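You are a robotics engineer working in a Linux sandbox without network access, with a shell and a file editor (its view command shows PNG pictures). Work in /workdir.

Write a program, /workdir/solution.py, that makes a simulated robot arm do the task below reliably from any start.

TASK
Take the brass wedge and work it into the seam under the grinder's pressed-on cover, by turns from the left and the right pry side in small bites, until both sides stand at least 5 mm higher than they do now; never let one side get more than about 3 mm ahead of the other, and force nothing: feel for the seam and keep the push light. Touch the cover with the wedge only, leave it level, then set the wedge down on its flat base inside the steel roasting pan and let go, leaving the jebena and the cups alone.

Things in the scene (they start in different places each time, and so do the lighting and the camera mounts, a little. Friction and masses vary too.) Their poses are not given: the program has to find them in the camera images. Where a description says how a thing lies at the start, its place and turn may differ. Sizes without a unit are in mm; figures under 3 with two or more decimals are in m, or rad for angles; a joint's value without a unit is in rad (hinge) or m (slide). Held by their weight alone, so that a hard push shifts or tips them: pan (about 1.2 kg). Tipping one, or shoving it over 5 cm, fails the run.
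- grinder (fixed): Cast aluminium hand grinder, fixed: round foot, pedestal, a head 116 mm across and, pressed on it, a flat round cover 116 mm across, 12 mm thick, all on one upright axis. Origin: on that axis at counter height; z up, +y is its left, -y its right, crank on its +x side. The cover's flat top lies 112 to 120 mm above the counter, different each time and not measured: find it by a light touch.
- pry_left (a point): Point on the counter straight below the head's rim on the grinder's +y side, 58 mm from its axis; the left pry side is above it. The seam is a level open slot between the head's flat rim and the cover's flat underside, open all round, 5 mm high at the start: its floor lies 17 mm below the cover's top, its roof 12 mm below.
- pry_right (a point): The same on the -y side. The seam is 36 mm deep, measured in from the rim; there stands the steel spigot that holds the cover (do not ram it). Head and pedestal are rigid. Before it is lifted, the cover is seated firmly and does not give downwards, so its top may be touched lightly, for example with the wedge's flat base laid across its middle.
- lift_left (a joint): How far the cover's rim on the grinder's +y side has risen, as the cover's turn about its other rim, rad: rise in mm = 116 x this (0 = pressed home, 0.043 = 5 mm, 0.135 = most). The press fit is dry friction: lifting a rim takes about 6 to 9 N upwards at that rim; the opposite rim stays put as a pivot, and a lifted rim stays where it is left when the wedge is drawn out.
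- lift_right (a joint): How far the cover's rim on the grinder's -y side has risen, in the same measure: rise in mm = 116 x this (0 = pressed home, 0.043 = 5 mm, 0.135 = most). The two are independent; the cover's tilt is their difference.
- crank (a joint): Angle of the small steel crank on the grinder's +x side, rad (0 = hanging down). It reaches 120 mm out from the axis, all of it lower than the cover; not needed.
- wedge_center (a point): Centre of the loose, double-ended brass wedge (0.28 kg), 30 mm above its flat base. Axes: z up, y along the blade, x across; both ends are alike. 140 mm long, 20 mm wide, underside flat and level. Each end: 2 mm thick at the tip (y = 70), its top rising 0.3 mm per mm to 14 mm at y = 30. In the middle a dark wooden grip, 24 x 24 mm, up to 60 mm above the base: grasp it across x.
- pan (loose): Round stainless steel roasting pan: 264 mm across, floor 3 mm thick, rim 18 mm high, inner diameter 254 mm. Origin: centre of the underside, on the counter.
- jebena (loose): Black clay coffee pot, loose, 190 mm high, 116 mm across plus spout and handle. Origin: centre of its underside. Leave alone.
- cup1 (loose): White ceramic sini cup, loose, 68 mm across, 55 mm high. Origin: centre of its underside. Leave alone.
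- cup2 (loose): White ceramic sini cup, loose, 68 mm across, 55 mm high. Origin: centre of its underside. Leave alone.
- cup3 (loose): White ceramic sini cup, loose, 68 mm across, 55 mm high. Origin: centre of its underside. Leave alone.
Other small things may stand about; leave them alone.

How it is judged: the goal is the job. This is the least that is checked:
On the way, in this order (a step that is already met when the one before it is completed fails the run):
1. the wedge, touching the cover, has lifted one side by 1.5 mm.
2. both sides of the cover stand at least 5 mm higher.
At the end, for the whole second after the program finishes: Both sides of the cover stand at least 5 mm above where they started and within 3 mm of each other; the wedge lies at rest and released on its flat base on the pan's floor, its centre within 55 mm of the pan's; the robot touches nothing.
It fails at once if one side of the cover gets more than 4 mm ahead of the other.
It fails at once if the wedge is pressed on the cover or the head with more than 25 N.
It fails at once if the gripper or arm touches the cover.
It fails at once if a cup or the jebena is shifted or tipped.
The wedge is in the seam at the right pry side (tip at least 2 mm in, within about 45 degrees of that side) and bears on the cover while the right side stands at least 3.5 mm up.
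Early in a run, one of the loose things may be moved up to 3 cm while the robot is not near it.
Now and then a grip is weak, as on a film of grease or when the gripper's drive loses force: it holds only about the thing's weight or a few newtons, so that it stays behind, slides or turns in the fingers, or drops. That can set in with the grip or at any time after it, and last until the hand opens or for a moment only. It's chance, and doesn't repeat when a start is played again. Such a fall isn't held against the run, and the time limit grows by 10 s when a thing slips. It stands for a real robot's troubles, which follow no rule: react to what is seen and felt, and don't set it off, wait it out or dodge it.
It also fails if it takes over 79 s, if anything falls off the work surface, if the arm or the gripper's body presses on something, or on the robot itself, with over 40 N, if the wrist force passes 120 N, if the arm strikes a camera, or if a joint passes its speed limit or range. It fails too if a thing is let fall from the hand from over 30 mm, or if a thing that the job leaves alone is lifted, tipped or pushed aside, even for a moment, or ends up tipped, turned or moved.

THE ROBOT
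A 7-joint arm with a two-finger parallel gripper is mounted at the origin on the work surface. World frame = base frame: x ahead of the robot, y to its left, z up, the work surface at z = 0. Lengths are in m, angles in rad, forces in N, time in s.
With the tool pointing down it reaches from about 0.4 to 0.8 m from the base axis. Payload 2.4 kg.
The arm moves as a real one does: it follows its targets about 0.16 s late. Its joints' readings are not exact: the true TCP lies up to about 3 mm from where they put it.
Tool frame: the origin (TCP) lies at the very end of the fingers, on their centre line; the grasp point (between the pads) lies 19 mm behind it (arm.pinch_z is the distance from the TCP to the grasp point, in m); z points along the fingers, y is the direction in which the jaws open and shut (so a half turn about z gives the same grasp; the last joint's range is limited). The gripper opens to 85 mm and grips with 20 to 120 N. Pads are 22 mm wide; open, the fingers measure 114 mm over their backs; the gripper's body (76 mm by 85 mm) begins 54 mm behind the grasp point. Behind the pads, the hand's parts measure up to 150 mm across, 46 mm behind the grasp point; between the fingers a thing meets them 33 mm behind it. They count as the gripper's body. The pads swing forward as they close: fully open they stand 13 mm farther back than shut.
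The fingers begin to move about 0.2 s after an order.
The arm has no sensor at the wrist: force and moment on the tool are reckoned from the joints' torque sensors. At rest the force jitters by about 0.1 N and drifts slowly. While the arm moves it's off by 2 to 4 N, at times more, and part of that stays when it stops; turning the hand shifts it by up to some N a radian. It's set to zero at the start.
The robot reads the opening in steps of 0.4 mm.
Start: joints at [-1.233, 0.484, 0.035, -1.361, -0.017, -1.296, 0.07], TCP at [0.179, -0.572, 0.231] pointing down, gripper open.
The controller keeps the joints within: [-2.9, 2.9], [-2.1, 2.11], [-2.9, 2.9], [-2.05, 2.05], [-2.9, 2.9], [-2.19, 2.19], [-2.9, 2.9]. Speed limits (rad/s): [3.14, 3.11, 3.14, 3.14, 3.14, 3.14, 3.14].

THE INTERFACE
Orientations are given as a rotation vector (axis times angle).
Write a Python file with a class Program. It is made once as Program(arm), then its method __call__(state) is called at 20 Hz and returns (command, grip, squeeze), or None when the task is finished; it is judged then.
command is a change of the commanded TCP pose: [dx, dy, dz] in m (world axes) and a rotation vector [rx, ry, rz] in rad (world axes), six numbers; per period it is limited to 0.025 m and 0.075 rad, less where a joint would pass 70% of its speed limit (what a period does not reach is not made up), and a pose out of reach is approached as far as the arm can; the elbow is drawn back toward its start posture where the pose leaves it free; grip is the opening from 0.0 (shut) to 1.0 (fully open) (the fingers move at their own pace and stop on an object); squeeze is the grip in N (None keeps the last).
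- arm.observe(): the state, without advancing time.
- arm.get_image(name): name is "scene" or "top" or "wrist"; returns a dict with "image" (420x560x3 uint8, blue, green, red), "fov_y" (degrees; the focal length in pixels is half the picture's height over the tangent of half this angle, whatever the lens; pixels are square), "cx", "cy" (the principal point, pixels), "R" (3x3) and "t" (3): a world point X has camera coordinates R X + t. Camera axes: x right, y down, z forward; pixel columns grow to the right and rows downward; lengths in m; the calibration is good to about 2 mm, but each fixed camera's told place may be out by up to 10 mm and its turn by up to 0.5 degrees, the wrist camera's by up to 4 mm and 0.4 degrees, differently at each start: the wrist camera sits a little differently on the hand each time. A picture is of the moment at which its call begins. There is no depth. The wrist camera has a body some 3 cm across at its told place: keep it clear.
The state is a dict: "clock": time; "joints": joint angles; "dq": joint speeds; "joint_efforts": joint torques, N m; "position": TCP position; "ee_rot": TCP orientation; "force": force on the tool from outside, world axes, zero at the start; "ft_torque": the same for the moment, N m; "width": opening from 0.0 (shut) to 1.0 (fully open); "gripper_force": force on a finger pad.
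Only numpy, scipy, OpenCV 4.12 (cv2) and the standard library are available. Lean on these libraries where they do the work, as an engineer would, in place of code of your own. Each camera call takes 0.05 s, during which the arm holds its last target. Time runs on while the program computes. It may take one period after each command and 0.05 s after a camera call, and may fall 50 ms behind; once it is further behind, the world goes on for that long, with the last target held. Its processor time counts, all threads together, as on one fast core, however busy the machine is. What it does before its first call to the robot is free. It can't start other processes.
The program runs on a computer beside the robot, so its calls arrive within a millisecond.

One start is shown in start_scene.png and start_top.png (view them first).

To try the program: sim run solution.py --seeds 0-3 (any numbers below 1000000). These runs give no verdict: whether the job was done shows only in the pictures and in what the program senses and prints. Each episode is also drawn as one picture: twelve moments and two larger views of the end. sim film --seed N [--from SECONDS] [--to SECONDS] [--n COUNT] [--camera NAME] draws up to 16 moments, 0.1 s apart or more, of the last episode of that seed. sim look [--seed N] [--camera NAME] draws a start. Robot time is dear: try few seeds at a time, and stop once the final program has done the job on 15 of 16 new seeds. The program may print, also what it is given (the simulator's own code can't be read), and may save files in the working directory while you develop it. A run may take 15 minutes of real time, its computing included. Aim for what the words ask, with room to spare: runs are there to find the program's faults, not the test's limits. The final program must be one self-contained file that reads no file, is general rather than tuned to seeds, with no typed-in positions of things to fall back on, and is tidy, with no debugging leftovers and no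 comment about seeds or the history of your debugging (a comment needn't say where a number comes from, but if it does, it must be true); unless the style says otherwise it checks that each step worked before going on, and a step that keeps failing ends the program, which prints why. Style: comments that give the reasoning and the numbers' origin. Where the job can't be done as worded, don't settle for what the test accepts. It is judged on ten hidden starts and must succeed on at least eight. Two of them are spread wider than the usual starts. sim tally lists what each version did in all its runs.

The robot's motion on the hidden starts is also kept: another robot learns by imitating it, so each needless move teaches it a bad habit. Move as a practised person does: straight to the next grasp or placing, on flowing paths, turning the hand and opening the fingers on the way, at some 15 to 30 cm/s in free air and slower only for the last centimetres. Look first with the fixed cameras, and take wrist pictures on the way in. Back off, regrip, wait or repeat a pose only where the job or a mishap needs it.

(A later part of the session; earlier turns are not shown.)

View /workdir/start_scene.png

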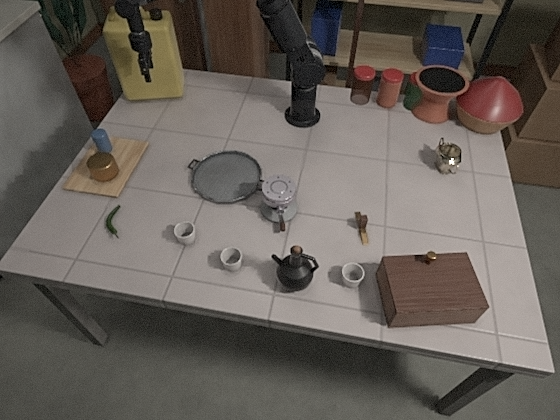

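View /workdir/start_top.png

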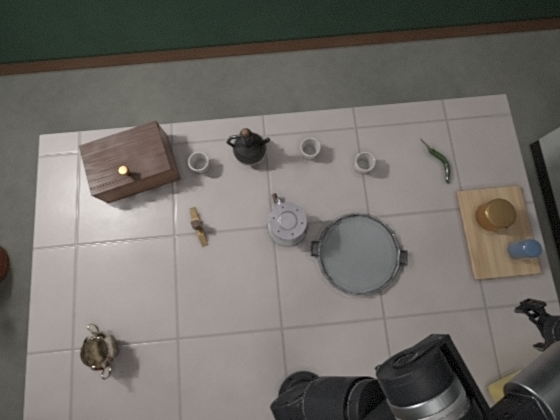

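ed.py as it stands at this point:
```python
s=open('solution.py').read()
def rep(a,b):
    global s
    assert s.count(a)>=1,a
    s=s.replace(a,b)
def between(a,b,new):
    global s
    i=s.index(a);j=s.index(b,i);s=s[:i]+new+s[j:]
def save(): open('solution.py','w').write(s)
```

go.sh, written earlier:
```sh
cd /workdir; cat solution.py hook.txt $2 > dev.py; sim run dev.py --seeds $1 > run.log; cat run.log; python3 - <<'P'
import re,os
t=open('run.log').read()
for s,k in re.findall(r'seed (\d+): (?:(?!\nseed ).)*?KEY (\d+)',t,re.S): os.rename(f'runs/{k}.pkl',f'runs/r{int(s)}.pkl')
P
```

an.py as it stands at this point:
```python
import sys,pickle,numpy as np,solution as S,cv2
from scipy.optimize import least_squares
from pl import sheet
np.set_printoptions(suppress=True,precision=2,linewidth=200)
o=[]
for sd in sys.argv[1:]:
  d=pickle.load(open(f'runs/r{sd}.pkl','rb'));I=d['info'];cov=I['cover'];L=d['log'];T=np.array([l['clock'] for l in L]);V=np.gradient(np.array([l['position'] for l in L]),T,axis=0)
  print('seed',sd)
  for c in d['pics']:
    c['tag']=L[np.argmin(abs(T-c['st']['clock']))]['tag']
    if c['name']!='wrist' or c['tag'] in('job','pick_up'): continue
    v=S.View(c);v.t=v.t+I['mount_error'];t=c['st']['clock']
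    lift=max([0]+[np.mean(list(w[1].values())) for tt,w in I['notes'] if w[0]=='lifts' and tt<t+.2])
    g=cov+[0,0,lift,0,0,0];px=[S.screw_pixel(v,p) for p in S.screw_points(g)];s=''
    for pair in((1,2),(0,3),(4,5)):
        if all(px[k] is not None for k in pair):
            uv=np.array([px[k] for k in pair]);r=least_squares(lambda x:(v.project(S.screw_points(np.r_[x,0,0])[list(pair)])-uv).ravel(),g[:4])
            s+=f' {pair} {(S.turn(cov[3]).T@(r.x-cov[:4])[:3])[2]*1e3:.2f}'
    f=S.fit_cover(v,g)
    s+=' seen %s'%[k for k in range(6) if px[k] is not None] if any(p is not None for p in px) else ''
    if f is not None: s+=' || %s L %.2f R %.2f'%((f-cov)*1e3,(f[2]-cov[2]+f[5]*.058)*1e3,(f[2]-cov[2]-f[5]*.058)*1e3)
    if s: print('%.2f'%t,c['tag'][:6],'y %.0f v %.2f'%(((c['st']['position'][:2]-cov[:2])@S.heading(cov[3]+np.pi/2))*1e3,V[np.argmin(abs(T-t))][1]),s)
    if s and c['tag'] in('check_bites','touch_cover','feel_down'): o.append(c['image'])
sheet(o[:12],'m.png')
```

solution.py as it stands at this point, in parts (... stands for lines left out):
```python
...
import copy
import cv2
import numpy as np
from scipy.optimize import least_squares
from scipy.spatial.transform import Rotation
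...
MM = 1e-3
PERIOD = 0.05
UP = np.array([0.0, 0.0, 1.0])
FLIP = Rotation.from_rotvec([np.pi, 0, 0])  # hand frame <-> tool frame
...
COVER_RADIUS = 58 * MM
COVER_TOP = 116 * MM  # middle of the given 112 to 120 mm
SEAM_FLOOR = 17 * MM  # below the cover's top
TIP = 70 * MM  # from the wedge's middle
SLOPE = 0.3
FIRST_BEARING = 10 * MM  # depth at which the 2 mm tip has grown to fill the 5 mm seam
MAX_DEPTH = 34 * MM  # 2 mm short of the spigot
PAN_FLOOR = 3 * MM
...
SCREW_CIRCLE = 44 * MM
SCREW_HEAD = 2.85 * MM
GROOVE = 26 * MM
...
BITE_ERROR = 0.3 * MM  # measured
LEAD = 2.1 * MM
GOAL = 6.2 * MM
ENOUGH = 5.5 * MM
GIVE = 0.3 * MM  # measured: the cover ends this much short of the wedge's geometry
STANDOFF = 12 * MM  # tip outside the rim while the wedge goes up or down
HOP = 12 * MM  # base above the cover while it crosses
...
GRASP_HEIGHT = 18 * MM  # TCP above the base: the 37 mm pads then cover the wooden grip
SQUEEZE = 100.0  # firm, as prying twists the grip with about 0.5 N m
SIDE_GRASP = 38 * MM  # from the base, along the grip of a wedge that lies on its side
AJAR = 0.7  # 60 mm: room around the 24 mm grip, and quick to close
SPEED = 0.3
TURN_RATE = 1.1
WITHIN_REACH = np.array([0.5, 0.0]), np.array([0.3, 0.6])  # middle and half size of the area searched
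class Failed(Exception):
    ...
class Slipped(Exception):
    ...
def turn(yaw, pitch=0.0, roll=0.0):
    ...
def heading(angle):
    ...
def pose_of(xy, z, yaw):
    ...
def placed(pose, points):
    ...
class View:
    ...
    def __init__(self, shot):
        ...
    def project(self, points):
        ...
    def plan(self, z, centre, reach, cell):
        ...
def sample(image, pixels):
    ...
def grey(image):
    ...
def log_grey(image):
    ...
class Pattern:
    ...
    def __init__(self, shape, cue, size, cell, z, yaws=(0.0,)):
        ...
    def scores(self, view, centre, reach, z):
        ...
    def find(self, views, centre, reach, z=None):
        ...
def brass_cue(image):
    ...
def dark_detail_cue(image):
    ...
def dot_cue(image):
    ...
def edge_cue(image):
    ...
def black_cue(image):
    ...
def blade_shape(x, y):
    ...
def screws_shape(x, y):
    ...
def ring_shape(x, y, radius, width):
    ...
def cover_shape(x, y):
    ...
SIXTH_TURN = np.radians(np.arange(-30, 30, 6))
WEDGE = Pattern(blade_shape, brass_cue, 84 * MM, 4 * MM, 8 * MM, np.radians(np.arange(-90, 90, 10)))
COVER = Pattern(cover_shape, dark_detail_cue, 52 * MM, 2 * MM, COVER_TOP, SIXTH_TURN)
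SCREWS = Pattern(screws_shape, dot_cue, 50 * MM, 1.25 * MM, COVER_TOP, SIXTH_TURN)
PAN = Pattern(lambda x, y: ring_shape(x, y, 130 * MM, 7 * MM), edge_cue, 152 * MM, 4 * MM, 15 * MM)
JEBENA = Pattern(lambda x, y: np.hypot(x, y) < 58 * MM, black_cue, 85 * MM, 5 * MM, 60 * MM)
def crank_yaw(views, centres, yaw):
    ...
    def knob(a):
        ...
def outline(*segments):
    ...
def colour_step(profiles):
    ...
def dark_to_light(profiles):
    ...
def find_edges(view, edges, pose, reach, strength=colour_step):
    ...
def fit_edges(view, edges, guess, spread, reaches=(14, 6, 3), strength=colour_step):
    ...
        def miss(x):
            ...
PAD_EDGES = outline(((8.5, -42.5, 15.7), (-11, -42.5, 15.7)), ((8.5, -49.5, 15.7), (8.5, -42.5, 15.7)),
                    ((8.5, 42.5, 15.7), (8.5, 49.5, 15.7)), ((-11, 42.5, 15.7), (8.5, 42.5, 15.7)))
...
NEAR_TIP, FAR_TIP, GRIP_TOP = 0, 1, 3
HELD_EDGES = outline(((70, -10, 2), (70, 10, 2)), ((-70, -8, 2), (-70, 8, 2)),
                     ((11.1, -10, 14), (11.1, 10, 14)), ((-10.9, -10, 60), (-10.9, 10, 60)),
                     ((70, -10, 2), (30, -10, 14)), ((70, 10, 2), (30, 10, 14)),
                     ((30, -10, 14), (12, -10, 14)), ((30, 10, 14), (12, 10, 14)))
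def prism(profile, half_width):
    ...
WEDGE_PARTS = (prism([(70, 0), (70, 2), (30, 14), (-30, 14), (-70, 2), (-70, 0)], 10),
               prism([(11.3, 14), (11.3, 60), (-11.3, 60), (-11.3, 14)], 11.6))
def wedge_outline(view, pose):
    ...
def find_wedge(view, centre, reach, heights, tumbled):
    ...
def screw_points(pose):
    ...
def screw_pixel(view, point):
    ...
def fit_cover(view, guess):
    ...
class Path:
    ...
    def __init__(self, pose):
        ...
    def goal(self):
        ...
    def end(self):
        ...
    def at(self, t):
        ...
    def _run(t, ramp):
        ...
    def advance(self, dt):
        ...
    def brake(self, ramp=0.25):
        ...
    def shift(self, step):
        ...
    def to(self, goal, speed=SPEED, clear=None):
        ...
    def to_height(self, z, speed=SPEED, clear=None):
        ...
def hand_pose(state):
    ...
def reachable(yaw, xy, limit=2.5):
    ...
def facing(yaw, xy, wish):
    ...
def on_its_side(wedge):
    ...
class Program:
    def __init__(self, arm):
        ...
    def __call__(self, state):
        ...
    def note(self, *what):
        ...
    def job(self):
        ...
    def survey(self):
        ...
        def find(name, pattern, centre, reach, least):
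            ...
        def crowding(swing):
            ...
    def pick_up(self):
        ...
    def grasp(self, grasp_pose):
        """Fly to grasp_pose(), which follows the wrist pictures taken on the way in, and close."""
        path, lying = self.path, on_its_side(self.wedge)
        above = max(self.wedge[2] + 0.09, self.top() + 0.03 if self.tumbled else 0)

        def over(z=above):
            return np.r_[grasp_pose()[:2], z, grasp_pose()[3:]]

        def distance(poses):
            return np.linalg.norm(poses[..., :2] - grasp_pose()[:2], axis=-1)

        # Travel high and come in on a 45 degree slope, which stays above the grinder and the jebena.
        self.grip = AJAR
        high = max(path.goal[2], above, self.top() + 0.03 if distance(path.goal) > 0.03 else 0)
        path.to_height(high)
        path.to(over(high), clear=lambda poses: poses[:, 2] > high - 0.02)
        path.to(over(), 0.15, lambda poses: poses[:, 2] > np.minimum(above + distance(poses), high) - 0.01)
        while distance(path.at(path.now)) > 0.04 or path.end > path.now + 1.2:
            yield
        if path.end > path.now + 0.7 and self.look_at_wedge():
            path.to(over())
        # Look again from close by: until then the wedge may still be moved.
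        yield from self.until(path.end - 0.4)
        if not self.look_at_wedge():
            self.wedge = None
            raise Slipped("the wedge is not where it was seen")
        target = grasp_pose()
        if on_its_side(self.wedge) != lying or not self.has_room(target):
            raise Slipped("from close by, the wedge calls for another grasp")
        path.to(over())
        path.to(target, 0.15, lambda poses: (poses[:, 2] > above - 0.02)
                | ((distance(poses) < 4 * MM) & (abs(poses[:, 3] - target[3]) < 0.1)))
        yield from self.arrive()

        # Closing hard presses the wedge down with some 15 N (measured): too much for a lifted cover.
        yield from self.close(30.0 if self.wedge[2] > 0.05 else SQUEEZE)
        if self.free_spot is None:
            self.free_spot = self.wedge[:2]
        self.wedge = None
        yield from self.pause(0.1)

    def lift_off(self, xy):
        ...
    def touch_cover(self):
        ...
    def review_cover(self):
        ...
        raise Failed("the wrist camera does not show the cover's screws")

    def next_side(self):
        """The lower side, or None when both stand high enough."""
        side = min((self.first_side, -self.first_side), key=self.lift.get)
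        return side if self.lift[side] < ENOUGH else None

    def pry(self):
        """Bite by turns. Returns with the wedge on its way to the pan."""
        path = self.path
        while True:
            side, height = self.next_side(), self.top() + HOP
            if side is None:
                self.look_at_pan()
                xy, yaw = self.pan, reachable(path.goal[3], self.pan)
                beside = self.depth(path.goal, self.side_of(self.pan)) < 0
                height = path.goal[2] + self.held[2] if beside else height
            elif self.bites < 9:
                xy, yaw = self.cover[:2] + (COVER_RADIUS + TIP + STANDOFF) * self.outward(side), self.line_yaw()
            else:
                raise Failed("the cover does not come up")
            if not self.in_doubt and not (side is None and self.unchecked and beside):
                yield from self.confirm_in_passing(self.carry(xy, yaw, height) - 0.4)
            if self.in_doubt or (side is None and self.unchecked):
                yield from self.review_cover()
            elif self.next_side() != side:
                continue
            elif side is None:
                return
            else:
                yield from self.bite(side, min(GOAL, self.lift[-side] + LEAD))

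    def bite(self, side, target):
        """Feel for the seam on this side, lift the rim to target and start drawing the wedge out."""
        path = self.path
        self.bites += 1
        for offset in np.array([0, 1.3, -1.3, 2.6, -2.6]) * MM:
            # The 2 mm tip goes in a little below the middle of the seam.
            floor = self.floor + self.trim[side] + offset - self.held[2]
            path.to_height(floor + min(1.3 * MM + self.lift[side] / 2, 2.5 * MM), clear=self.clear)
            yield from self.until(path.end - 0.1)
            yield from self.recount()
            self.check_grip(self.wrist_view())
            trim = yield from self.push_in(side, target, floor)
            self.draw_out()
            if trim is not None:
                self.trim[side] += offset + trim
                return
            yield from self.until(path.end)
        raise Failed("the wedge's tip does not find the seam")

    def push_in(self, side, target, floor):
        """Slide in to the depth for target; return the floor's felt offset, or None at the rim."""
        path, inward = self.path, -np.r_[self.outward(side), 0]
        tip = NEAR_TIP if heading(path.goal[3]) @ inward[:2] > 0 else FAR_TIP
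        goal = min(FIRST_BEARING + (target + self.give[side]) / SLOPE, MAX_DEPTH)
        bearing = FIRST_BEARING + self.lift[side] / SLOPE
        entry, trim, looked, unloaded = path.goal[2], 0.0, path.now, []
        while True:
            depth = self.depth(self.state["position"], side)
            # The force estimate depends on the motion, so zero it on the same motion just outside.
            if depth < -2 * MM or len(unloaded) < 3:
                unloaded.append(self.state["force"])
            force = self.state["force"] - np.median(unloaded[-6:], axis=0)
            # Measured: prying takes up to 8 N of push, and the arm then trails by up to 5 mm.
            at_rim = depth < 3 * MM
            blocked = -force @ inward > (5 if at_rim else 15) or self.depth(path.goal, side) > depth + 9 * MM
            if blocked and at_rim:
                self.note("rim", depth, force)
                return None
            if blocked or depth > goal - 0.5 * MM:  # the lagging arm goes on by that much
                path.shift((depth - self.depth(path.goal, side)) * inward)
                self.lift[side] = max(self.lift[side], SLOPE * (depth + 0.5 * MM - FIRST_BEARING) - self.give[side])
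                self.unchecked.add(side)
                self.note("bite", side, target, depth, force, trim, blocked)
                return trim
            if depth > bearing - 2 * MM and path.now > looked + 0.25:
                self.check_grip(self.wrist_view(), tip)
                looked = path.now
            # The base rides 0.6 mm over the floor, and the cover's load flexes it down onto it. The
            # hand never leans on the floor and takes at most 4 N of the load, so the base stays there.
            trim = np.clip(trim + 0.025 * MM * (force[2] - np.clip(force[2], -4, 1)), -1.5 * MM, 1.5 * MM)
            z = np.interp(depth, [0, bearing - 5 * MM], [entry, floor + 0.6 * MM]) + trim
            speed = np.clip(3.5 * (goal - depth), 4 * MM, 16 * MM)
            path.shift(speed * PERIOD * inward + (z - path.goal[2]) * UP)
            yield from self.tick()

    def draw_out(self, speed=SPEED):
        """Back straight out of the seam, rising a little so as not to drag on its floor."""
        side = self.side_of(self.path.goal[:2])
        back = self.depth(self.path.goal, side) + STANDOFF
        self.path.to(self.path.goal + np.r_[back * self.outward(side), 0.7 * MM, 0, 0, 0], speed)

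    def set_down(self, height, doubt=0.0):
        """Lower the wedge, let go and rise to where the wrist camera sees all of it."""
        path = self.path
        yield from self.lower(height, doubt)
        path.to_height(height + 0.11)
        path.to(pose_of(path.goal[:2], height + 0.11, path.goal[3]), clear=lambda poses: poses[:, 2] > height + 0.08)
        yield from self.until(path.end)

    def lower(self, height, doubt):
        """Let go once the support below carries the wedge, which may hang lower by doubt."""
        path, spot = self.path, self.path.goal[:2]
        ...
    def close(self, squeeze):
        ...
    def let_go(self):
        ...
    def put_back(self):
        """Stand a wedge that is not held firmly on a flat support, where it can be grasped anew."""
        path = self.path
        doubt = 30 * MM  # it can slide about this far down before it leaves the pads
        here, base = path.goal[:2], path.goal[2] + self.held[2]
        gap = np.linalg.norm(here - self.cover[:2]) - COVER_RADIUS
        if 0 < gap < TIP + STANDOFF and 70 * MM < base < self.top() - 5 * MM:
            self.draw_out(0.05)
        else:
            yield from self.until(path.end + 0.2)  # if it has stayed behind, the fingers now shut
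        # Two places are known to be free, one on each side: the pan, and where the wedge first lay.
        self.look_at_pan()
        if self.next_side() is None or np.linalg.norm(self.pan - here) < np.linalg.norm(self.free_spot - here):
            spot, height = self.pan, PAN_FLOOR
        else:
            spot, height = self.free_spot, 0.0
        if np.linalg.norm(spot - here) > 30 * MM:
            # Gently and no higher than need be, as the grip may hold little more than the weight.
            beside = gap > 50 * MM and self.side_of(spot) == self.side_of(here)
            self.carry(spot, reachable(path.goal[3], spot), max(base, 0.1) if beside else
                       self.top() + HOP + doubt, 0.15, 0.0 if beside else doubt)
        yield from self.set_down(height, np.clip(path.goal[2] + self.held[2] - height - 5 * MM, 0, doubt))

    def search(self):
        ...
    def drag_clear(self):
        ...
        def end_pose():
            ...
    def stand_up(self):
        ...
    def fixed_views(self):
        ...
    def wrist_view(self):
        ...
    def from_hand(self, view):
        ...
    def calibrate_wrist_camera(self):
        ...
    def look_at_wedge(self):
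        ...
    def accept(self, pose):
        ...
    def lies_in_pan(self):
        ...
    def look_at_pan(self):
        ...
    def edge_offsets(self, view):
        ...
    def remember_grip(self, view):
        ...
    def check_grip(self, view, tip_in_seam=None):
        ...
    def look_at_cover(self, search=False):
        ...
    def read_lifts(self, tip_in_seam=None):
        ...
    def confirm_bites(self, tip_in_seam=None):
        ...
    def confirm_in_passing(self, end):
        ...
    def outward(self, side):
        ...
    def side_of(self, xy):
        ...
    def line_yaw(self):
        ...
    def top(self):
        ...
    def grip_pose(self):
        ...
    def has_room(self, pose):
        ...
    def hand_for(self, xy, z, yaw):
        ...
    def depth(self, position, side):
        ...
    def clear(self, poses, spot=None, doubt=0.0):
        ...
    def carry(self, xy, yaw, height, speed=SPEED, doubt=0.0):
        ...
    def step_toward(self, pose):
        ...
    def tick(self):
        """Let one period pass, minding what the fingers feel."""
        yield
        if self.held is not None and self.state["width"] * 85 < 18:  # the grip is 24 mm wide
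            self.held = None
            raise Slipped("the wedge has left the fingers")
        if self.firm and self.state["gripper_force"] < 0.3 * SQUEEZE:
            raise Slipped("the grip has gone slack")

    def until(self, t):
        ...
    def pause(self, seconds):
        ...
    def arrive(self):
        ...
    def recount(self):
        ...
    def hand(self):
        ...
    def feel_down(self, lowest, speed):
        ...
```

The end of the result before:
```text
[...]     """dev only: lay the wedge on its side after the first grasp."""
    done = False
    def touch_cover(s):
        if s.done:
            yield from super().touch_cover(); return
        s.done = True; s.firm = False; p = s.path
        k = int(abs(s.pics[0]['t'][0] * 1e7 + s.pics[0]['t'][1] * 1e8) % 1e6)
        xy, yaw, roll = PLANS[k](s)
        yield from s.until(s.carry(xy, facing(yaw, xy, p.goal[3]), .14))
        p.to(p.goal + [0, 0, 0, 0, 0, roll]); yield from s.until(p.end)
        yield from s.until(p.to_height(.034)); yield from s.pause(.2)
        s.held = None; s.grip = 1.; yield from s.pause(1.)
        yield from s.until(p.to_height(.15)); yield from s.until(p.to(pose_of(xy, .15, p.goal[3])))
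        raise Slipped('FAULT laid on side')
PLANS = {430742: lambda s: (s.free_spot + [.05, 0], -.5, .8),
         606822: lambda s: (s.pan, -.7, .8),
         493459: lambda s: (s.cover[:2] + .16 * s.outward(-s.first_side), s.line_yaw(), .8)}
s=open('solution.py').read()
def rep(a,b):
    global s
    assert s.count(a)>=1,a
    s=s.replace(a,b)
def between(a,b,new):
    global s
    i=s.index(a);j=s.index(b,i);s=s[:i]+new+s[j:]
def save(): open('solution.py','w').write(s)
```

```bash
cd /workdir && cp solution.py sol_bak3.py && cat > e1.py <<'P'
from ed import *
import ed
between('    def pry(self):','    def draw_out(', '''    def pry(self):
        """Bite by turns. Returns with the wedge on its way to the pan."""
        path = self.path
        while True:
            side, here = self.next_side(), self.side_of(path.goal[:2])
            if side is None:
                self.look_at_pan()
            # With the pan straight out from this side, the way there does not lead over the cover.
            direct = side is None and self.depth(path.goal, here) < 0 and self.depth(self.pan, here) < 0
            if self.in_doubt or (direct and self.unchecked):
                yield from self.review_cover()
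                continue
            if side is None:
                xy, yaw = self.pan, reachable(path.goal[3], self.pan)
            elif self.bites < 9:
                xy, yaw = self.cover[:2] + (COVER_RADIUS + TIP + STANDOFF) * self.outward(side), self.line_yaw()
            else:
                raise Failed("the cover does not come up")
            end = self.carry(xy, yaw, path.goal[2] + self.held[2] if direct else self.top() + HOP)
            yield from self.confirm_in_passing(end - 0.4)
            self.in_doubt |= side is None and bool(self.unchecked)
            if self.in_doubt or self.next_side() != side:
                path.brake()
            elif side is None:
                return
            else:
                yield from self.bite(side, min(GOAL, self.lift[-side] + LEAD))

    def bite(self, side, target):
        """Feel for the seam on this side, lift the rim to target and start drawing the wedge out."""
        path = self.path
        tip = FAR_TIP if heading(path.goal[3]) @ self.outward(side) > 0 else NEAR_TIP
        self.bites += 1
        for offset in np.array([0, 1.3, -1.3, 2.6, -2.6]) * MM:
            # The 2 mm tip goes in a little below the middle of the seam.
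            floor = self.floor + self.trim[side] + offset - self.held[2]
            path.to_height(floor + min(1.3 * MM + self.lift[side] / 2, 2.5 * MM), clear=self.clear)
            yield from self.until(path.end - 0.1)
            yield from self.recount()
            self.check_grip(self.wrist_view())
            trim = yield from self.push_in(side, tip, target, floor)
            self.draw_out()
            if trim is not None:
                break
            yield from self.until(path.end)
        else:
            raise Failed("the wedge's tip does not find the seam")
        self.trim[side] += offset + trim / 2  # half, as the force estimate's wander is in it too
        if tip == NEAR_TIP:
            # The camera is over the cover now, and all but still as the hand turns back.
            yield from self.tick()
            self.confirm_bites(tip)

    def push_in(self, side, tip, target, floor):
        """Slide in to the depth for target; return the floor's felt offset, or None at the rim."""
        path, inward = self.path, -np.r_[self.outward(side), 0]
        goal = min(FIRST_BEARING + (target + self.give[side]) / SLOPE, MAX_DEPTH)
        bearing = FIRST_BEARING + self.lift[side] / SLOPE
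        entry, trim, looked, unloaded = path.goal[2], 0.0, path.now, []
        while True:
            depth = self.depth(self.state["position"], side)
            # The force estimate depends on the motion, so zero it on the same motion just outside.
            if depth < -2 * MM or len(unloaded) < 3:
                unloaded.append(self.state["force"])
            force = self.state["force"] - np.median(unloaded[-6:], axis=0)
            # Measured: prying takes up to 8 N of push, and the arm then trails by up to 5 mm.
            at_rim = depth < 3 * MM
            blocked = -force @ inward > (5 if at_rim else 15) or self.depth(path.goal, side) > depth + 9 * MM
            if blocked and at_rim:
                self.note("rim", depth, force)
                return None
            if blocked or depth > goal - 0.5 * MM:  # the lagging arm goes on by that much
                path.shift((depth - self.depth(path.goal, side)) * inward)
                self.lift[side] = max(self.lift[side], SLOPE * (depth + 0.5 * MM - FIRST_BEARING) - self.give[side])
                self.unchecked.add(side)
                # A rim that is being lifted makes itself felt; if not, do not trust the depth.
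                self.in_doubt |= bool(blocked or np.hypot(force @ inward, min(force[2], 0)) < 2)
                self.note("bite", side, target, depth, force, trim, blocked)
                return trim
            # A picture costs a period, so take none over the last 2.5 mm.
            if bearing - 2 * MM < depth < goal - 2.5 * MM and path.now > looked + 0.25:
                self.check_grip(self.wrist_view(), tip)
                looked = path.now
            # The base rides 0.6 mm over the floor, and the cover's load flexes it down onto it. The
            # hand never leans on the floor and takes at most 4 N of the load, so the base stays there.
            trim = np.clip(trim + 0.025 * MM * (force[2] - np.clip(force[2], -4, 1)), -1.5 * MM, 1.5 * MM)
            z = np.interp(depth, [0, bearing - 5 * MM], [entry, floor + 0.6 * MM]) + trim
            speed = np.clip(2.5 * (goal - depth), 3 * MM, 16 * MM)
            path.shift(speed * PERIOD * inward + (z - path.goal[2]) * UP)
            yield from self.tick()

''')
rep('''        if self.firm and self.state["gripper_force"] < 0.3 * SQUEEZE:''','''        if self.firm and self.state["gripper_force"] < 0.75 * SQUEEZE:  # measured: a sound grip reads 97%''')
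rep('''        yield from self.set_down(height, np.clip(path.goal[2] + self.held[2] - height - 5 * MM, 0, doubt))
''','''        doubt = np.clip(path.goal[2] + self.held[2] - height - 5 * MM, 0, doubt)
        # While there is prying left to do, the open fingers stay around the grip.
        yield from self.set_down(height, doubt) if self.next_side() is None else self.lower(height, doubt)
''')
rep('''        path, lying = self.path, on_its_side(self.wedge)
        above = max(self.wedge[2] + 0.09, self.top() + 0.03 if self.tumbled else 0)

        def over''','''        path, lying = self.path, on_its_side(self.wedge)
        above = max(self.wedge[2] + 0.09, self.top() + 0.03 if self.tumbled else 0)
        if not self.tumbled and np.all(abs(grasp_pose() - path.goal) < [0.012, 0.012, 0.04, 0.2, 0.1, 0.1]):
            above = path.goal[2]  # the open fingers are around the grip already

        def over''')
save()
P
python3 e1.py; sed -i "s/'check_bites'/'confirm_in_passing'/" f1.txt; bash go.sh 0-3 | grep -v " wedge \[\| pan 0"
```

```text
seed 0: ran (41.23 s, 0.13 s of it while the program computed)
  peaks (forces smoothed over 0.04 s; joint_speed as a share of its limit): {'wrist_N': 23.51, 'joint_speed': 0.3}
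  printed:
    3.86 held [ -0.32  -0.22 -19.99   5.89   3.75   0.  ] 1.0 [ 538.23 -319.09   18.78] 98.81
    At 6.1 s: the grip has gone slack.
    10.86 down 2.05
    12.41 held [  0.2   -0.11 -19.38   3.22   4.68   0.  ] 1.0 [ 538.56 -318.61   18.22] 98.91
    15.21 touch 115.82 -1.27 [ 488.48 -106.26  117.09 -284.47    1.2     3.3 ] 2
    19.11 bite -1 2.1 17.66 [-1.17 -6.02 -3.75] -0.0 False
    20.66 lifts {1: 0.0, -1: 2.24} {1: 0.35, -1: 0.42} {1: 0.0, -1: 2.15} 0.27
    24.31 bite 1 4.28 24.84 [ 2.01  4.36 -2.2 ] 0.0 False
    25.61 lifts {1: 4.29, -1: 2.04} {1: 0.37, -1: 0.43} {1: 4.3, -1: 2.18} 0.46
    29.96 bite -1 6.2 31.17 [-1.47 -4.39 -3.67] 0.0 False
    31.66 lifts {1: 4.22, -1: 6.38} {1: 0.35, -1: 0.42} {1: 4.3, -1: 6.23} 0.3
    35.61 bite 1 6.2 31.36 [ 2.68  5.16 -1.97] 0.0 False
    35.66 lifts {1: 6.09, -1: 6.43} {1: 0.42, -1: 0.53} {1: 6.25, -1: 6.28} 0.62
    38.41 down 1.93
    Done: the cover is up by 6.2 mm on the left and 6.3 mm on the right.
    KEY 915321
seed 1: ran (35.35 s, 0.15 s of it while the program computed)
  peaks (forces smoothed over 0.04 s; joint_speed as a share of its limit): {'wrist_N': 10.74, 'joint_speed': 0.18}
  printed:
    5.67 held [  0.16  -0.03 -19.2   -0.03   3.11   0.  ] 1.0 [578.97 292.06  18.43] 97.95
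    8.57 touch 117.83 -0.53 [601.21  48.07 118.36 275.04   1.48   6.73] 2
    12.28 bite -1 2.1 17.63 [ 1.04 -4.73 -6.06] -0.56 False
    13.82 lifts {1: 0.0, -1: 2.29} {1: 0.35, -1: 0.42} {1: 0.0, -1: 2.14} 0.27
    17.52 bite 1 4.29 24.95 [-2.08  4.64 -0.02] 0.0 False
    18.82 lifts {1: 4.31, -1: 2.38} {1: 0.38, -1: 0.43} {1: 4.33, -1: 2.19} 0.48
    23.02 bite -1 6.2 31.04 [ 1.25 -2.79 -4.72] -0.13 False
    24.73 lifts {1: 4.36, -1: 6.19} {1: 0.35, -1: 0.42} {1: 4.32, -1: 6.21} 0.3
    28.48 bite 1 6.2 31.63 [-0.86  3.45 -1.83] 0.0 False
    28.52 lifts {1: 5.94, -1: 6.9} {1: 0.48, -1: 0.64} {1: 6.33, -1: 6.2} 0.72
    32.52 down 2.25
    Done: the cover is up by 6.2 mm on the left and 6.2 mm on the right.
    KEY 189674
seed 2: ran (32.5 s, 0.15 s of it while the program computed)
  peaks (forces smoothed over 0.04 s; joint_speed as a share of its limit): {'wrist_N': 16.42, 'joint_speed': 0.38}
  printed:
    3.86 held [  0.5   -0.01 -19.12  -1.4    3.2    0.  ] 1.0 [ 540.2  -333.68   18.25] 97.84
    7.01 touch 112.96 -0.74 [ 553.41  -30.23  113.7  -243.99    5.66   -5.65] 2
    10.76 bite -1 2.1 17.59 [-1.58 -4.02 -7.12] -0.77 False
    12.31 lifts {1: 0.42, -1: 1.75} {1: 0.55, -1: 0.85} {1: 0.0, -1: 2.13} 1.2
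    15.96 bite 1 4.18 24.45 [ 1.54  6.46 -2.42] 0.0 False
    17.26 lifts {1: 4.91, -1: 1.58} {1: 0.76, -1: 1.01} {1: 4.19, -1: 2.08} 1.37
    21.56 bite -1 6.2 31.58 [-1.43 -5.32 -3.98] -0.54 False
    23.26 lifts {1: 5.11, -1: 5.97} {1: 0.5, -1: 0.74} {1: 4.28, -1: 6.24} 1.05
    27.01 bite 1 6.2 31.13 [ 0.1   3.1  -4.78] -0.05 False
    27.06 lifts {1: 6.91, -1: 6.03} {1: 0.41, -1: 0.52} {1: 6.29, -1: 6.2} 0.41
    29.66 down 2.49
    Done: the cover is up by 6.5 mm on the left and 6.2 mm on the right.
    KEY 495527
seed 3: ran (32.52 s, 0.17 s of it while the program computed)
  peaks (forces smoothed over 0.04 s; joint_speed as a share of its limit): {'wrist_N': 13.91, 'joint_speed': 0.34}
  printed:
    3.95 held [  0.09  -0.05 -18.86   2.24   0.83   0.  ] 1.0 [ 501.06 -228.34   18.21] 97.56
    7.00 touch 115.01 -1.05 [556.53  65.02 116.06  53.1    1.85  -1.07] 2
    10.70 bite -1 2.1 17.51 [-0.17 -4.87 -4.62] -0.02 False
    12.25 lifts {1: 0.0, -1: 1.85} {1: 0.35, -1: 0.42} {1: 0.0, -1: 2.1} 0.22
    15.85 bite 1 4.12 24.52 [ 0.22  4.41 -2.62] 0.0 False
    17.15 lifts {1: 4.29, -1: 1.9} {1: 0.38, -1: 0.43} {1: 4.21, -1: 2.02} 0.33
    21.45 bite -1 6.2 31.48 [-0.9  -4.11 -4.39] -0.43 False
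    23.15 lifts {1: 4.43, -1: 5.99} {1: 0.35, -1: 0.42} {1: 4.24, -1: 6.21} 0.2
    26.90 bite 1 6.2 31.52 [ 0.61  4.17 -5.09] -0.06 False
    26.95 lifts {1: 6.21, -1: 6.04} {1: 0.41, -1: 0.51} {1: 6.34, -1: 6.13} 0.48
    29.65 down 2.36
    Done: the cover is up by 6.3 mm on the left and 6.1 mm on the right.
    KEY 605534
seed 0 drawn, picture: /workdir/pics/film_64_0.png
seed 1 drawn, picture: /workdir/pics/film_64_1.png
seed 2 drawn, picture: /workdir/pics/film_64_2.png
seed 3 drawn, picture: /workdir/pics/film_64_3.png
4 run
```

```bash
cd /workdir && python3 - <<'P'
import pickle,numpy as np
np.set_printoptions(suppress=True,precision=1,linewidth=200)
for s in range(4):
    L=pickle.load(open(f'runs/r{s}.pkl','rb'))['log']
    g=np.array([l['gripper_force'] for l in L if l['tag'] in('touch_cover','lift_off','push_in','bite','confirm_in_passing','feel_down')]); print(s,g.min(),np.percentile(g,[1,50,99]))
L=pickle.load(open('runs/r0.pkl','rb'))['log']
for l in L:
    if 5.8<l['clock']<13 and round(l['clock']*20)%3==0: print(round(l['clock'],2),l['tag'],l['position']*1e3,round(l['gripper_force'],1),round(l['width']*85,1),l['force'])
P
```

View /workdir/pics/film_64_0.png

```text
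0 97.8615403175354 [97.9 98.3 98.9]
1 97.86695837974548 [97.9 98.3 98.6]
2 97.8338348865509 [97.9 98.4 98.5]
3 97.5636076927185 [97.9 98.6 98.7]
5.86 feel_down [ 487.  -107.5  145.9] 97.9 22.7 [ 1.8 -0.4 -3.2]
6.01 feel_down [ 488.  -107.   141.3] 97.9 22.7 [ 1.6 -0.7 -3.5]
6.16 put_back [ 488.6 -106.9  140.1] 21.6 23.5 [ 1.6 -0.5 -2.7]
6.31 put_back [ 488.6 -106.9  139.8] 20.4 23.5 [ 1.7 -0.6  1.3]
6.46 put_back [ 488.5 -106.8  139.3] 20.7 23.5 [ 2.8 -0.9  1.5]
6.76 lower [ 488.3 -106.7  139.1] 97.7 22.7 [ 1.5 -0.8  0.2]
6.91 lower [ 487.1 -106.3  141.9] 97.9 22.7 [ 1.4  0.  -4.4]
7.06 lower [ 488.  -106.6  158.6] 97.9 22.7 [ 0.9 -0.5 -4.2]
7.21 lower [ 489.3 -106.8  178. ] 97.9 22.7 [ 1.6  0.2 -3.1]
7.36 lower [ 489.2 -107.4  185.4] 97.9 22.7 [ 1.8 -0.7 -3.9]
7.51 lower [ 490.1 -111.3  186.6] 97.9 22.7 [ 2.1  0.5 -3.8]
7.66 lower [ 493.  -124.1  186.3] 97.9 22.7 [ 2.5  0.8 -3.7]
7.81 lower [ 497.4 -143.6  186.1] 97.9 22.7 [ 2.2  0.4 -3.8]
7.96 lower [ 502.3 -165.6  185.9] 97.9 22.7 [ 1.2 -0.5 -3.4]
8.11 lower [ 507.3 -187.5  185.9] 97.9 22.7 [ 2.1  0.3 -3.2]
8.26 lower [ 512.2 -209.7  186. ] 97.9 22.7 [ 1.2 -0.5 -2.8]
8.41 lower [ 517. -232.  186.] 97.9 22.7 [ 0.5 -0.5 -2.7]
8.56 lower [ 523.  -252.9  183.4] 97.9 22.7 [ 1.3  0.5 -2.2]
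8.71 lower [ 527.7 -274.7  171.7] 97.9 22.7 [ 1.2 -0.4 -2.2]
8.86 lower [ 532.4 -295.1  148.9] 97.9 22.7 [ 1.6 -0.6 -2.1]
9.01 lower [ 535.4 -310.   119.7] 97.9 22.7 [ 0.2 -1.6 -2.9]
9.16 lower [ 538.1 -318.1   91.6] 97.9 22.7 [ 1.6 -0.8 -3.1]
9.31 lower [ 537.8 -319.2   68.8] 97.9 22.7 [ 1.4 -1.1 -2.8]
9.46 feel_down [ 538.  -318.8   57.9] 97.9 22.7 [ 1.3 -0.8 -3.2]
9.61 feel_down [ 538.5 -319.    53.5] 97.9 22.7 [ 1.5 -1.2 -3. ]
9.76 feel_down [ 538.4 -319.    49.5] 97.9 22.7 [ 1.5 -1.8 -3. ]
9.91 feel_down [ 538.2 -319.    45.3] 97.9 22.7 [ 1.5 -1.8 -2.1]
10.06 feel_down [ 538.1 -319.    41.4] 97.9 22.7 [ 1.4 -1.5 -2.2]
10.21 feel_down [ 538.  -319.    37.5] 97.9 22.7 [ 1.5 -1.4 -2.4]
10.36 feel_down [ 538.  -319.    33.8] 97.9 22.7 [ 1.6 -1.8 -2. ]
10.51 feel_down [ 538. -319.   30.] 97.9 22.7 [ 1.5 -0.7 -2.4]
10.66 feel_down [ 538.  -319.    26.3] 97.9 22.7 [ 2.  -1.2 -2.3]
10.81 feel_down [ 538.  -319.    22.5] 97.9 22.7 [ 1.5 -0.8 -1.8]
10.96 lower [ 538.1 -319.1   22. ] 101.3 22.7 [-2.   3.6 24.7]
11.11 lower [ 538.3 -319.1   21.9] 0.0 28.7 [ 1.4 -1.   1. ]
11.41 grasp [ 538.1 -319.1   21.6] 0.0 59.3 [ 1.  -1.   0.4]
11.56 grasp [ 538.1 -319.1   21.6] 0.0 59.3 [ 1.  -0.8  0.5]
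11.71 grasp [ 538.3 -319.    20.7] 0.0 59.3 [ 1.2 -0.8  0.6]
11.86 grasp [ 538.6 -318.4   18.7] 0.0 59.3 [ 1.5 -0.7  0.1]
12.01 grasp [ 538.4 -318.4   18.2] 0.0 59.3 [ 1.9 -1.  -0.1]
12.16 grasp [ 538.4 -318.5   18.1] 0.0 39.0 [ 1.8 -0.8 -0.1]
12.31 grasp [ 538.6 -318.6   18.2] 98.9 22.7 [ 1.6 -0.   8.3]
12.61 lift_off [ 538.6 -318.6   18.2] 98.3 22.7 [ 1.5 -0.4  3.6]
12.76 touch_cover [ 536.7 -317.5   21.8] 97.9 22.7 [ 1.9 -0.2 -4. ]
12.91 touch_cover [ 536.9 -317.8   38.5] 97.9 22.7 [ 2.3 -1.4 -5. ]
```

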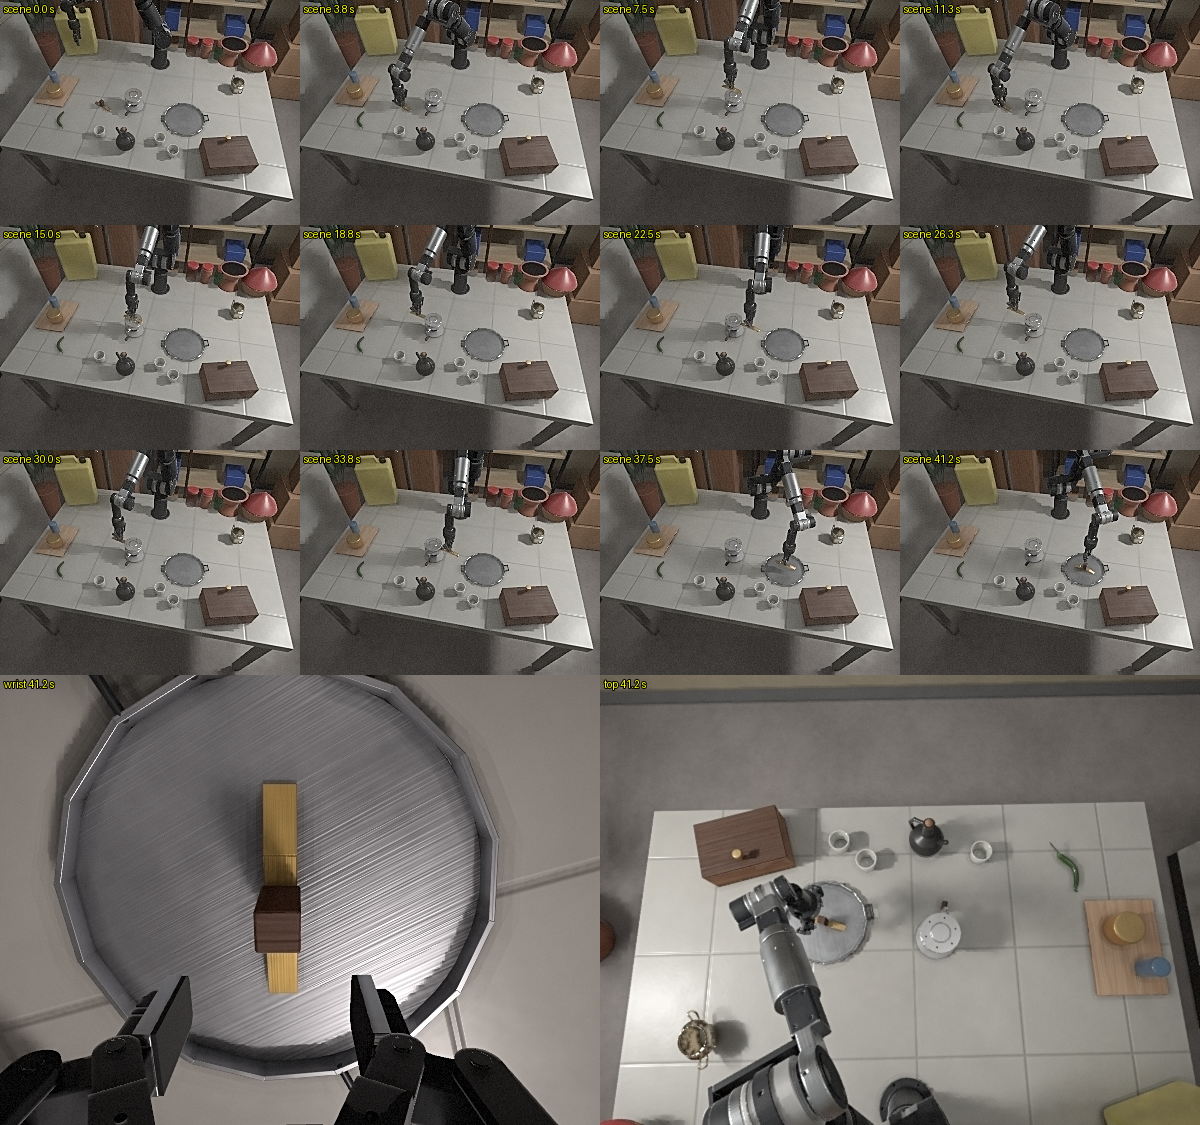

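```bash
cd /workdir && bash go.sh 6-9 f1.txt | grep -v " pan 0"
```

```text
seed 6: ran (38.6 s, 0.3 s of it while the program computed)
  peaks (forces smoothed over 0.04 s; joint_speed as a share of its limit): {'wrist_N': 49.5, 'joint_speed': 0.2}
  printed:
    3.27 wedge [ 409.82  257.58   -1.94 -247.05    0.      0.  ] False
    3.82 wedge [ 411.74  256.29    1.48 -239.      0.      0.  ] False
    5.37 held [ -0.93  -0.07 -18.49   4.31   2.45   0.  ] 1.0 [412.   256.42  18.42] 98.26
    FAULT at 5.3667 [0.41 0.26 0.02]
    At 5.7 s: the wedge has moved in the fingers.
    6.87 down 35.04
    7.27 wedge [ 410.35  256.37   -0.39 -236.75    5.      0.  ] False
    7.42 wedge [ 410.48  256.33   -0.32 -237.81    0.      0.  ] False
    8.68 held [  0.2   -0.02 -18.43   4.     2.51   0.  ] 1.0 [410.53 256.34  18.27] 98.19
    12.07 touch 117.0 -0.68 [ 506.42 -133.63  117.68  -70.05    0.87    1.18] 2
    15.78 bite -1 2.1 17.82 [ 0.08 -2.98 -6.41] -0.45 False
    17.32 lifts {1: 0.03, -1: 1.92} {1: 0.35, -1: 0.42} {1: 0.0, -1: 2.2} 0.3
    20.98 bite 1 4.2 24.61 [0.94 5.32 0.48] 0.3 False
    22.27 lifts {1: 4.23, -1: 2.03} {1: 0.37, -1: 0.43} {1: 4.23, -1: 2.1} 0.38
    26.62 bite -1 6.2 31.61 [ 0.25 -4.15 -3.33] -0.56 False
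    28.32 lifts {1: 4.2, -1: 5.93} {1: 0.35, -1: 0.42} {1: 4.23, -1: 6.24} 0.31
    32.23 bite 1 6.2 31.31 [-0.97  5.82 -2.1 ] 0.02 False
    32.27 lifts {1: 5.97, -1: 6.28} {1: 0.45, -1: 0.57} {1: 6.24, -1: 6.14} 0.67
    35.67 down 2.64
    37.08 wedge [  410.48  -342.18     1.62 -1641.79     4.12     0.  ] False
    Done: the cover is up by 6.2 mm on the left and 6.1 mm on the right.
    KEY 785076
seed 7: ran (58.09 s, 0.44 s of it while the program computed)
  peaks (forces smoothed over 0.04 s; joint_speed as a share of its limit): {'wrist_N': 12.61, 'joint_speed': 0.48}
  printed:
    3.72 wedge [ 479.94  383.26   -2.07 -126.52    0.      0.  ] False
    4.22 wedge [ 481.03  382.76   -1.02 -127.14    0.      0.  ] False
    5.77 held [  0.74   0.03 -18.84   4.85   5.8    0.  ] 0.91 [481.21 382.9   18.43] 97.93
    FAULT at 7.1667 [0.53 0.19 0.16]
    At 7.9 s: the wedge has left the fingers.
    11.05 wedge [  569.74    68.16     6.44   925.52   -11.23 -1570.8 ] True
    12.05 wedge [  568.19    69.99     8.3    932.05    -8.57 -1570.8 ] True
    12.85 wedge [  567.74    72.64     7.31   934.85    20.04 -1570.8 ] True
    18.55 down -0.04
    22.70 dropped [ 0.   -0.41  0.    0.    0.    0.  ]
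    23.80 down 2.47
    25.60 wedge [451.94 364.1   -1.31 681.15   9.26   0.  ] False
    26.10 wedge [451.71 363.54  -0.92 682.6    0.     0.  ] False
    26.90 wedge [451.62 362.58  -1.35 681.75   0.     0.  ] False
    29.40 held [ -0.05   0.02 -18.64   4.52   7.35   0.  ] 0.96 [451.85 362.79  18.05] 97.83
    33.10 touch 111.27 -0.91 [ 584.5   -59.51  112.19 -156.96    1.59   -3.63] 2
    36.80 bite 1 2.1 17.77 [ 0.89  4.61 -3.52] 0.0 False
    38.35 lifts {1: 1.89, -1: 0.0} {1: 0.42, -1: 0.35} {1: 2.18, -1: 0.0} 0.4
    41.75 bite -1 4.18 24.51 [-1.38 -4.91 -0.22] 0.0 False
    43.05 lifts {1: 1.71, -1: 4.03} {1: 0.43, -1: 0.37} {1: 2.08, -1: 4.2} 0.44
    47.20 bite 1 6.2 31.5 [ 0.17  3.79 -4.7 ] -0.47 False
    48.90 lifts {1: 5.74, -1: 3.97} {1: 0.42, -1: 0.35} {1: 6.2, -1: 4.13} 0.46
    52.55 bite -1 6.2 31.55 [-1.32 -4.25 -0.3 ] 0.0 False
    52.60 lifts {1: 5.6, -1: 5.93} {1: 0.76, -1: 0.56} {1: 6.05, -1: 6.25} 0.84
    55.25 down 2.24
    56.65 wedge [ 526.37 -406.6     1.35 1417.04    5.03    0.  ] False
    Done: the cover is up by 6.0 mm on the left and 6.2 mm on the right.
    KEY 708730
seed 8: ran (48.48 s, 0.18 s of it while the program computed)
  peaks (forces smoothed over 0.04 s; joint_speed as a share of its limit): {'wrist_N': 19.28, 'joint_speed': 0.45}
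  printed:
    3.30 wedge [595.61 231.96  -3.11 335.91   0.     0.  ] False
    3.75 wedge [595.59 230.76  -1.91 339.34   0.     0.  ] False
    5.30 held [  0.23   0.23 -18.97  -3.32   5.43   0.  ] 1.0 [595.7  230.85  18.41] 97.83
    8.65 touch 115.29 -0.63 [496.9   -6.03 115.92 173.94  -0.95  -1.69] 2
    12.55 bite 1 2.1 17.66 [-0.92  5.02 -3.89] -0.23 False
    14.10 lifts {1: 2.02, -1: 0.0} {1: 0.88, -1: 0.58} {1: 2.15, -1: 0.0} 1.26
    FAULT at 16.8 [ 0.52 -0.12  0.12]
    At 17.2 s: the wedge has moved in the fingers.
    At 17.4 s: the wedge has left the fingers.
    17.90 wedge [  511.58  -162.97    10.58 -1123.92   133.17     0.  ] True
    18.58 wedge [  512.86  -162.79    10.39 -1092.18   130.87     0.  ] True
    20.53 held [  5.94  -0.57 -12.61   6.96 -47.23   0.  ] 0.95 [ 515.05 -167.25   28.7 ] 97.49
    At 20.5 s: the wedge does not sit squarely in the fingers.
    24.03 down 9.85
    24.38 wedge [  489.7   -258.28     2.29 -1104.46    -0.11     0.  ] False
    26.78 wedge [  487.17  -258.43     1.63 -1117.84     0.       0.  ] False
    27.58 wedge [  487.29  -257.13     1.64 -1117.4      0.       0.  ] False
    29.13 held [  0.02  -0.11 -18.66   0.66   2.43   0.  ] 0.98 [ 487.5  -257.28   21.37] 98.15
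    31.23 lifts {1: 1.9, -1: 3.66} {1: 0.72, -1: 1.03} {1: 2.13, -1: 0.0} 1.49
    35.53 bite 1 5.76 29.78 [0.26 6.4  0.96] 0.0 False
    35.58 lifts {1: 6.57, -1: 3.32} {1: 0.75, -1: 1.04} {1: 5.77, -1: 3.66} 1.08
    40.88 bite -1 6.2 31.18 [ 1.25 -4.9  -6.29] -0.85 False
    42.98 lifts {1: 6.29, -1: 5.67} {1: 0.64, -1: 0.87} {1: 5.88, -1: 6.2} 1.24
    45.63 down 2.62
    47.03 wedge [  491.84  -257.99     1.73 -1397.35     7.32     0.  ] False
    Done: the cover is up by 6.3 mm on the left and 5.7 mm on the right.
    KEY 871251
seed 9: ran (55.59 s, 0.29 s of it while the program computed)
  peaks (forces smoothed over 0.04 s; joint_speed as a share of its limit): {'wrist_N': 19.19, 'joint_speed': 0.37}
  printed:
    1.75 wedge [ 535.39 -380.04   -4.42  900.97    0.      0.  ] False
    2.20 wedge [ 534.08 -380.93   -2.85  905.13    0.      0.  ] False
    3.75 held [ -0.27  -0.08 -18.94  -0.53  -4.45   0.  ] 1.0 [ 534.15 -381.1    17.97] 98.15
    6.80 touch 117.93 -0.87 [604.27 -63.78 118.8  170.62   5.07  -4.68] 2
    10.50 bite -1 2.1 17.56 [ 0.54 -4.88 -4.71] -0.03 False
    FAULT at 11.6 [ 0.62 -0.15  0.15]
    At 12.1 s: the wedge has moved in the fingers.
    At 12.3 s: the wedge has left the fingers.
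    14.02 wedge [  605.66   -69.64   121.21 -1406.88   -44.3      0.  ] True
    14.74 wedge [  606.01   -70.84   120.   -1399.53   -28.84     0.  ] True
    16.29 held [ -1.58   0.17 -19.99  -2.66 -15.38   0.  ] 1.0 [605.8  -70.07 138.37] 35.73
    At 16.3 s: the wedge does not sit squarely in the fingers.
    21.69 down 1.54
    22.04 wedge [  533.71  -379.25    -1.3  -1395.06     3.13     0.  ] False
    22.14 wedge [  533.83  -379.21    -1.29 -1399.94     0.       0.  ] False
    23.24 held [  0.08  -0.07 -19.18   2.27  -0.34   0.  ] 1.0 [ 533.96 -379.33   18.34] 97.8
    25.54 lifts {1: 0.08, -1: 1.7} {1: 0.36, -1: 0.43} {1: 0.0, -1: 2.12} 0.25
    At 26.6 s: the grip has gone slack.
    30.84 down 5.95
    31.19 wedge [  534.23   351.89     2.07 -1397.64    -1.97     0.  ] False
    31.29 wedge [  534.19   352.04     1.9  -1398.11     0.       0.  ] False
    32.39 held [  0.21   0.07 -19.11  -2.27  -6.55   0.  ] 1.0 [534.45 352.16  21.4 ] 97.99
    34.69 lifts {1: 0.05, -1: 1.62} {1: 0.36, -1: 0.42} {1: 0.08, -1: 1.7} 0.25
    38.64 bite 1 3.72 22.98 [ 0.06  5.38 -0.96] 0.0 False
    39.94 lifts {1: 4.45, -1: 1.36} {1: 0.92, -1: 1.19} {1: 3.74, -1: 1.62} 1.61
    44.24 bite -1 5.91 30.31 [ 1.44 -4.47 -2.94] 0.0 False
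    45.89 lifts {1: 4.23, -1: 6.11} {1: 0.53, -1: 0.79} {1: 3.81, -1: 5.94} 1.14
    49.79 bite 1 6.2 30.74 [-1.76  5.35 -0.94] 0.0 False
    49.84 lifts {1: 6.33, -1: 6.8} {1: 0.42, -1: 0.52} {1: 6.24, -1: 5.96} 0.58
    52.74 down 2.28
    54.14 wedge [  533.77   351.51     1.56 -1403.49    -4.01     0.  ] False
    Done: the cover is up by 6.3 mm on the left and 6.0 mm on the right.
    KEY 973710
seed 6 drawn, picture: /workdir/pics/film_68_6.png
seed 7 drawn, picture: /workdir/pics/film_68_7.png
seed 8 drawn, picture: /workdir/pics/film_68_8.png
seed 9 drawn, picture: /workdir/pics/film_68_9.png
4 run
```

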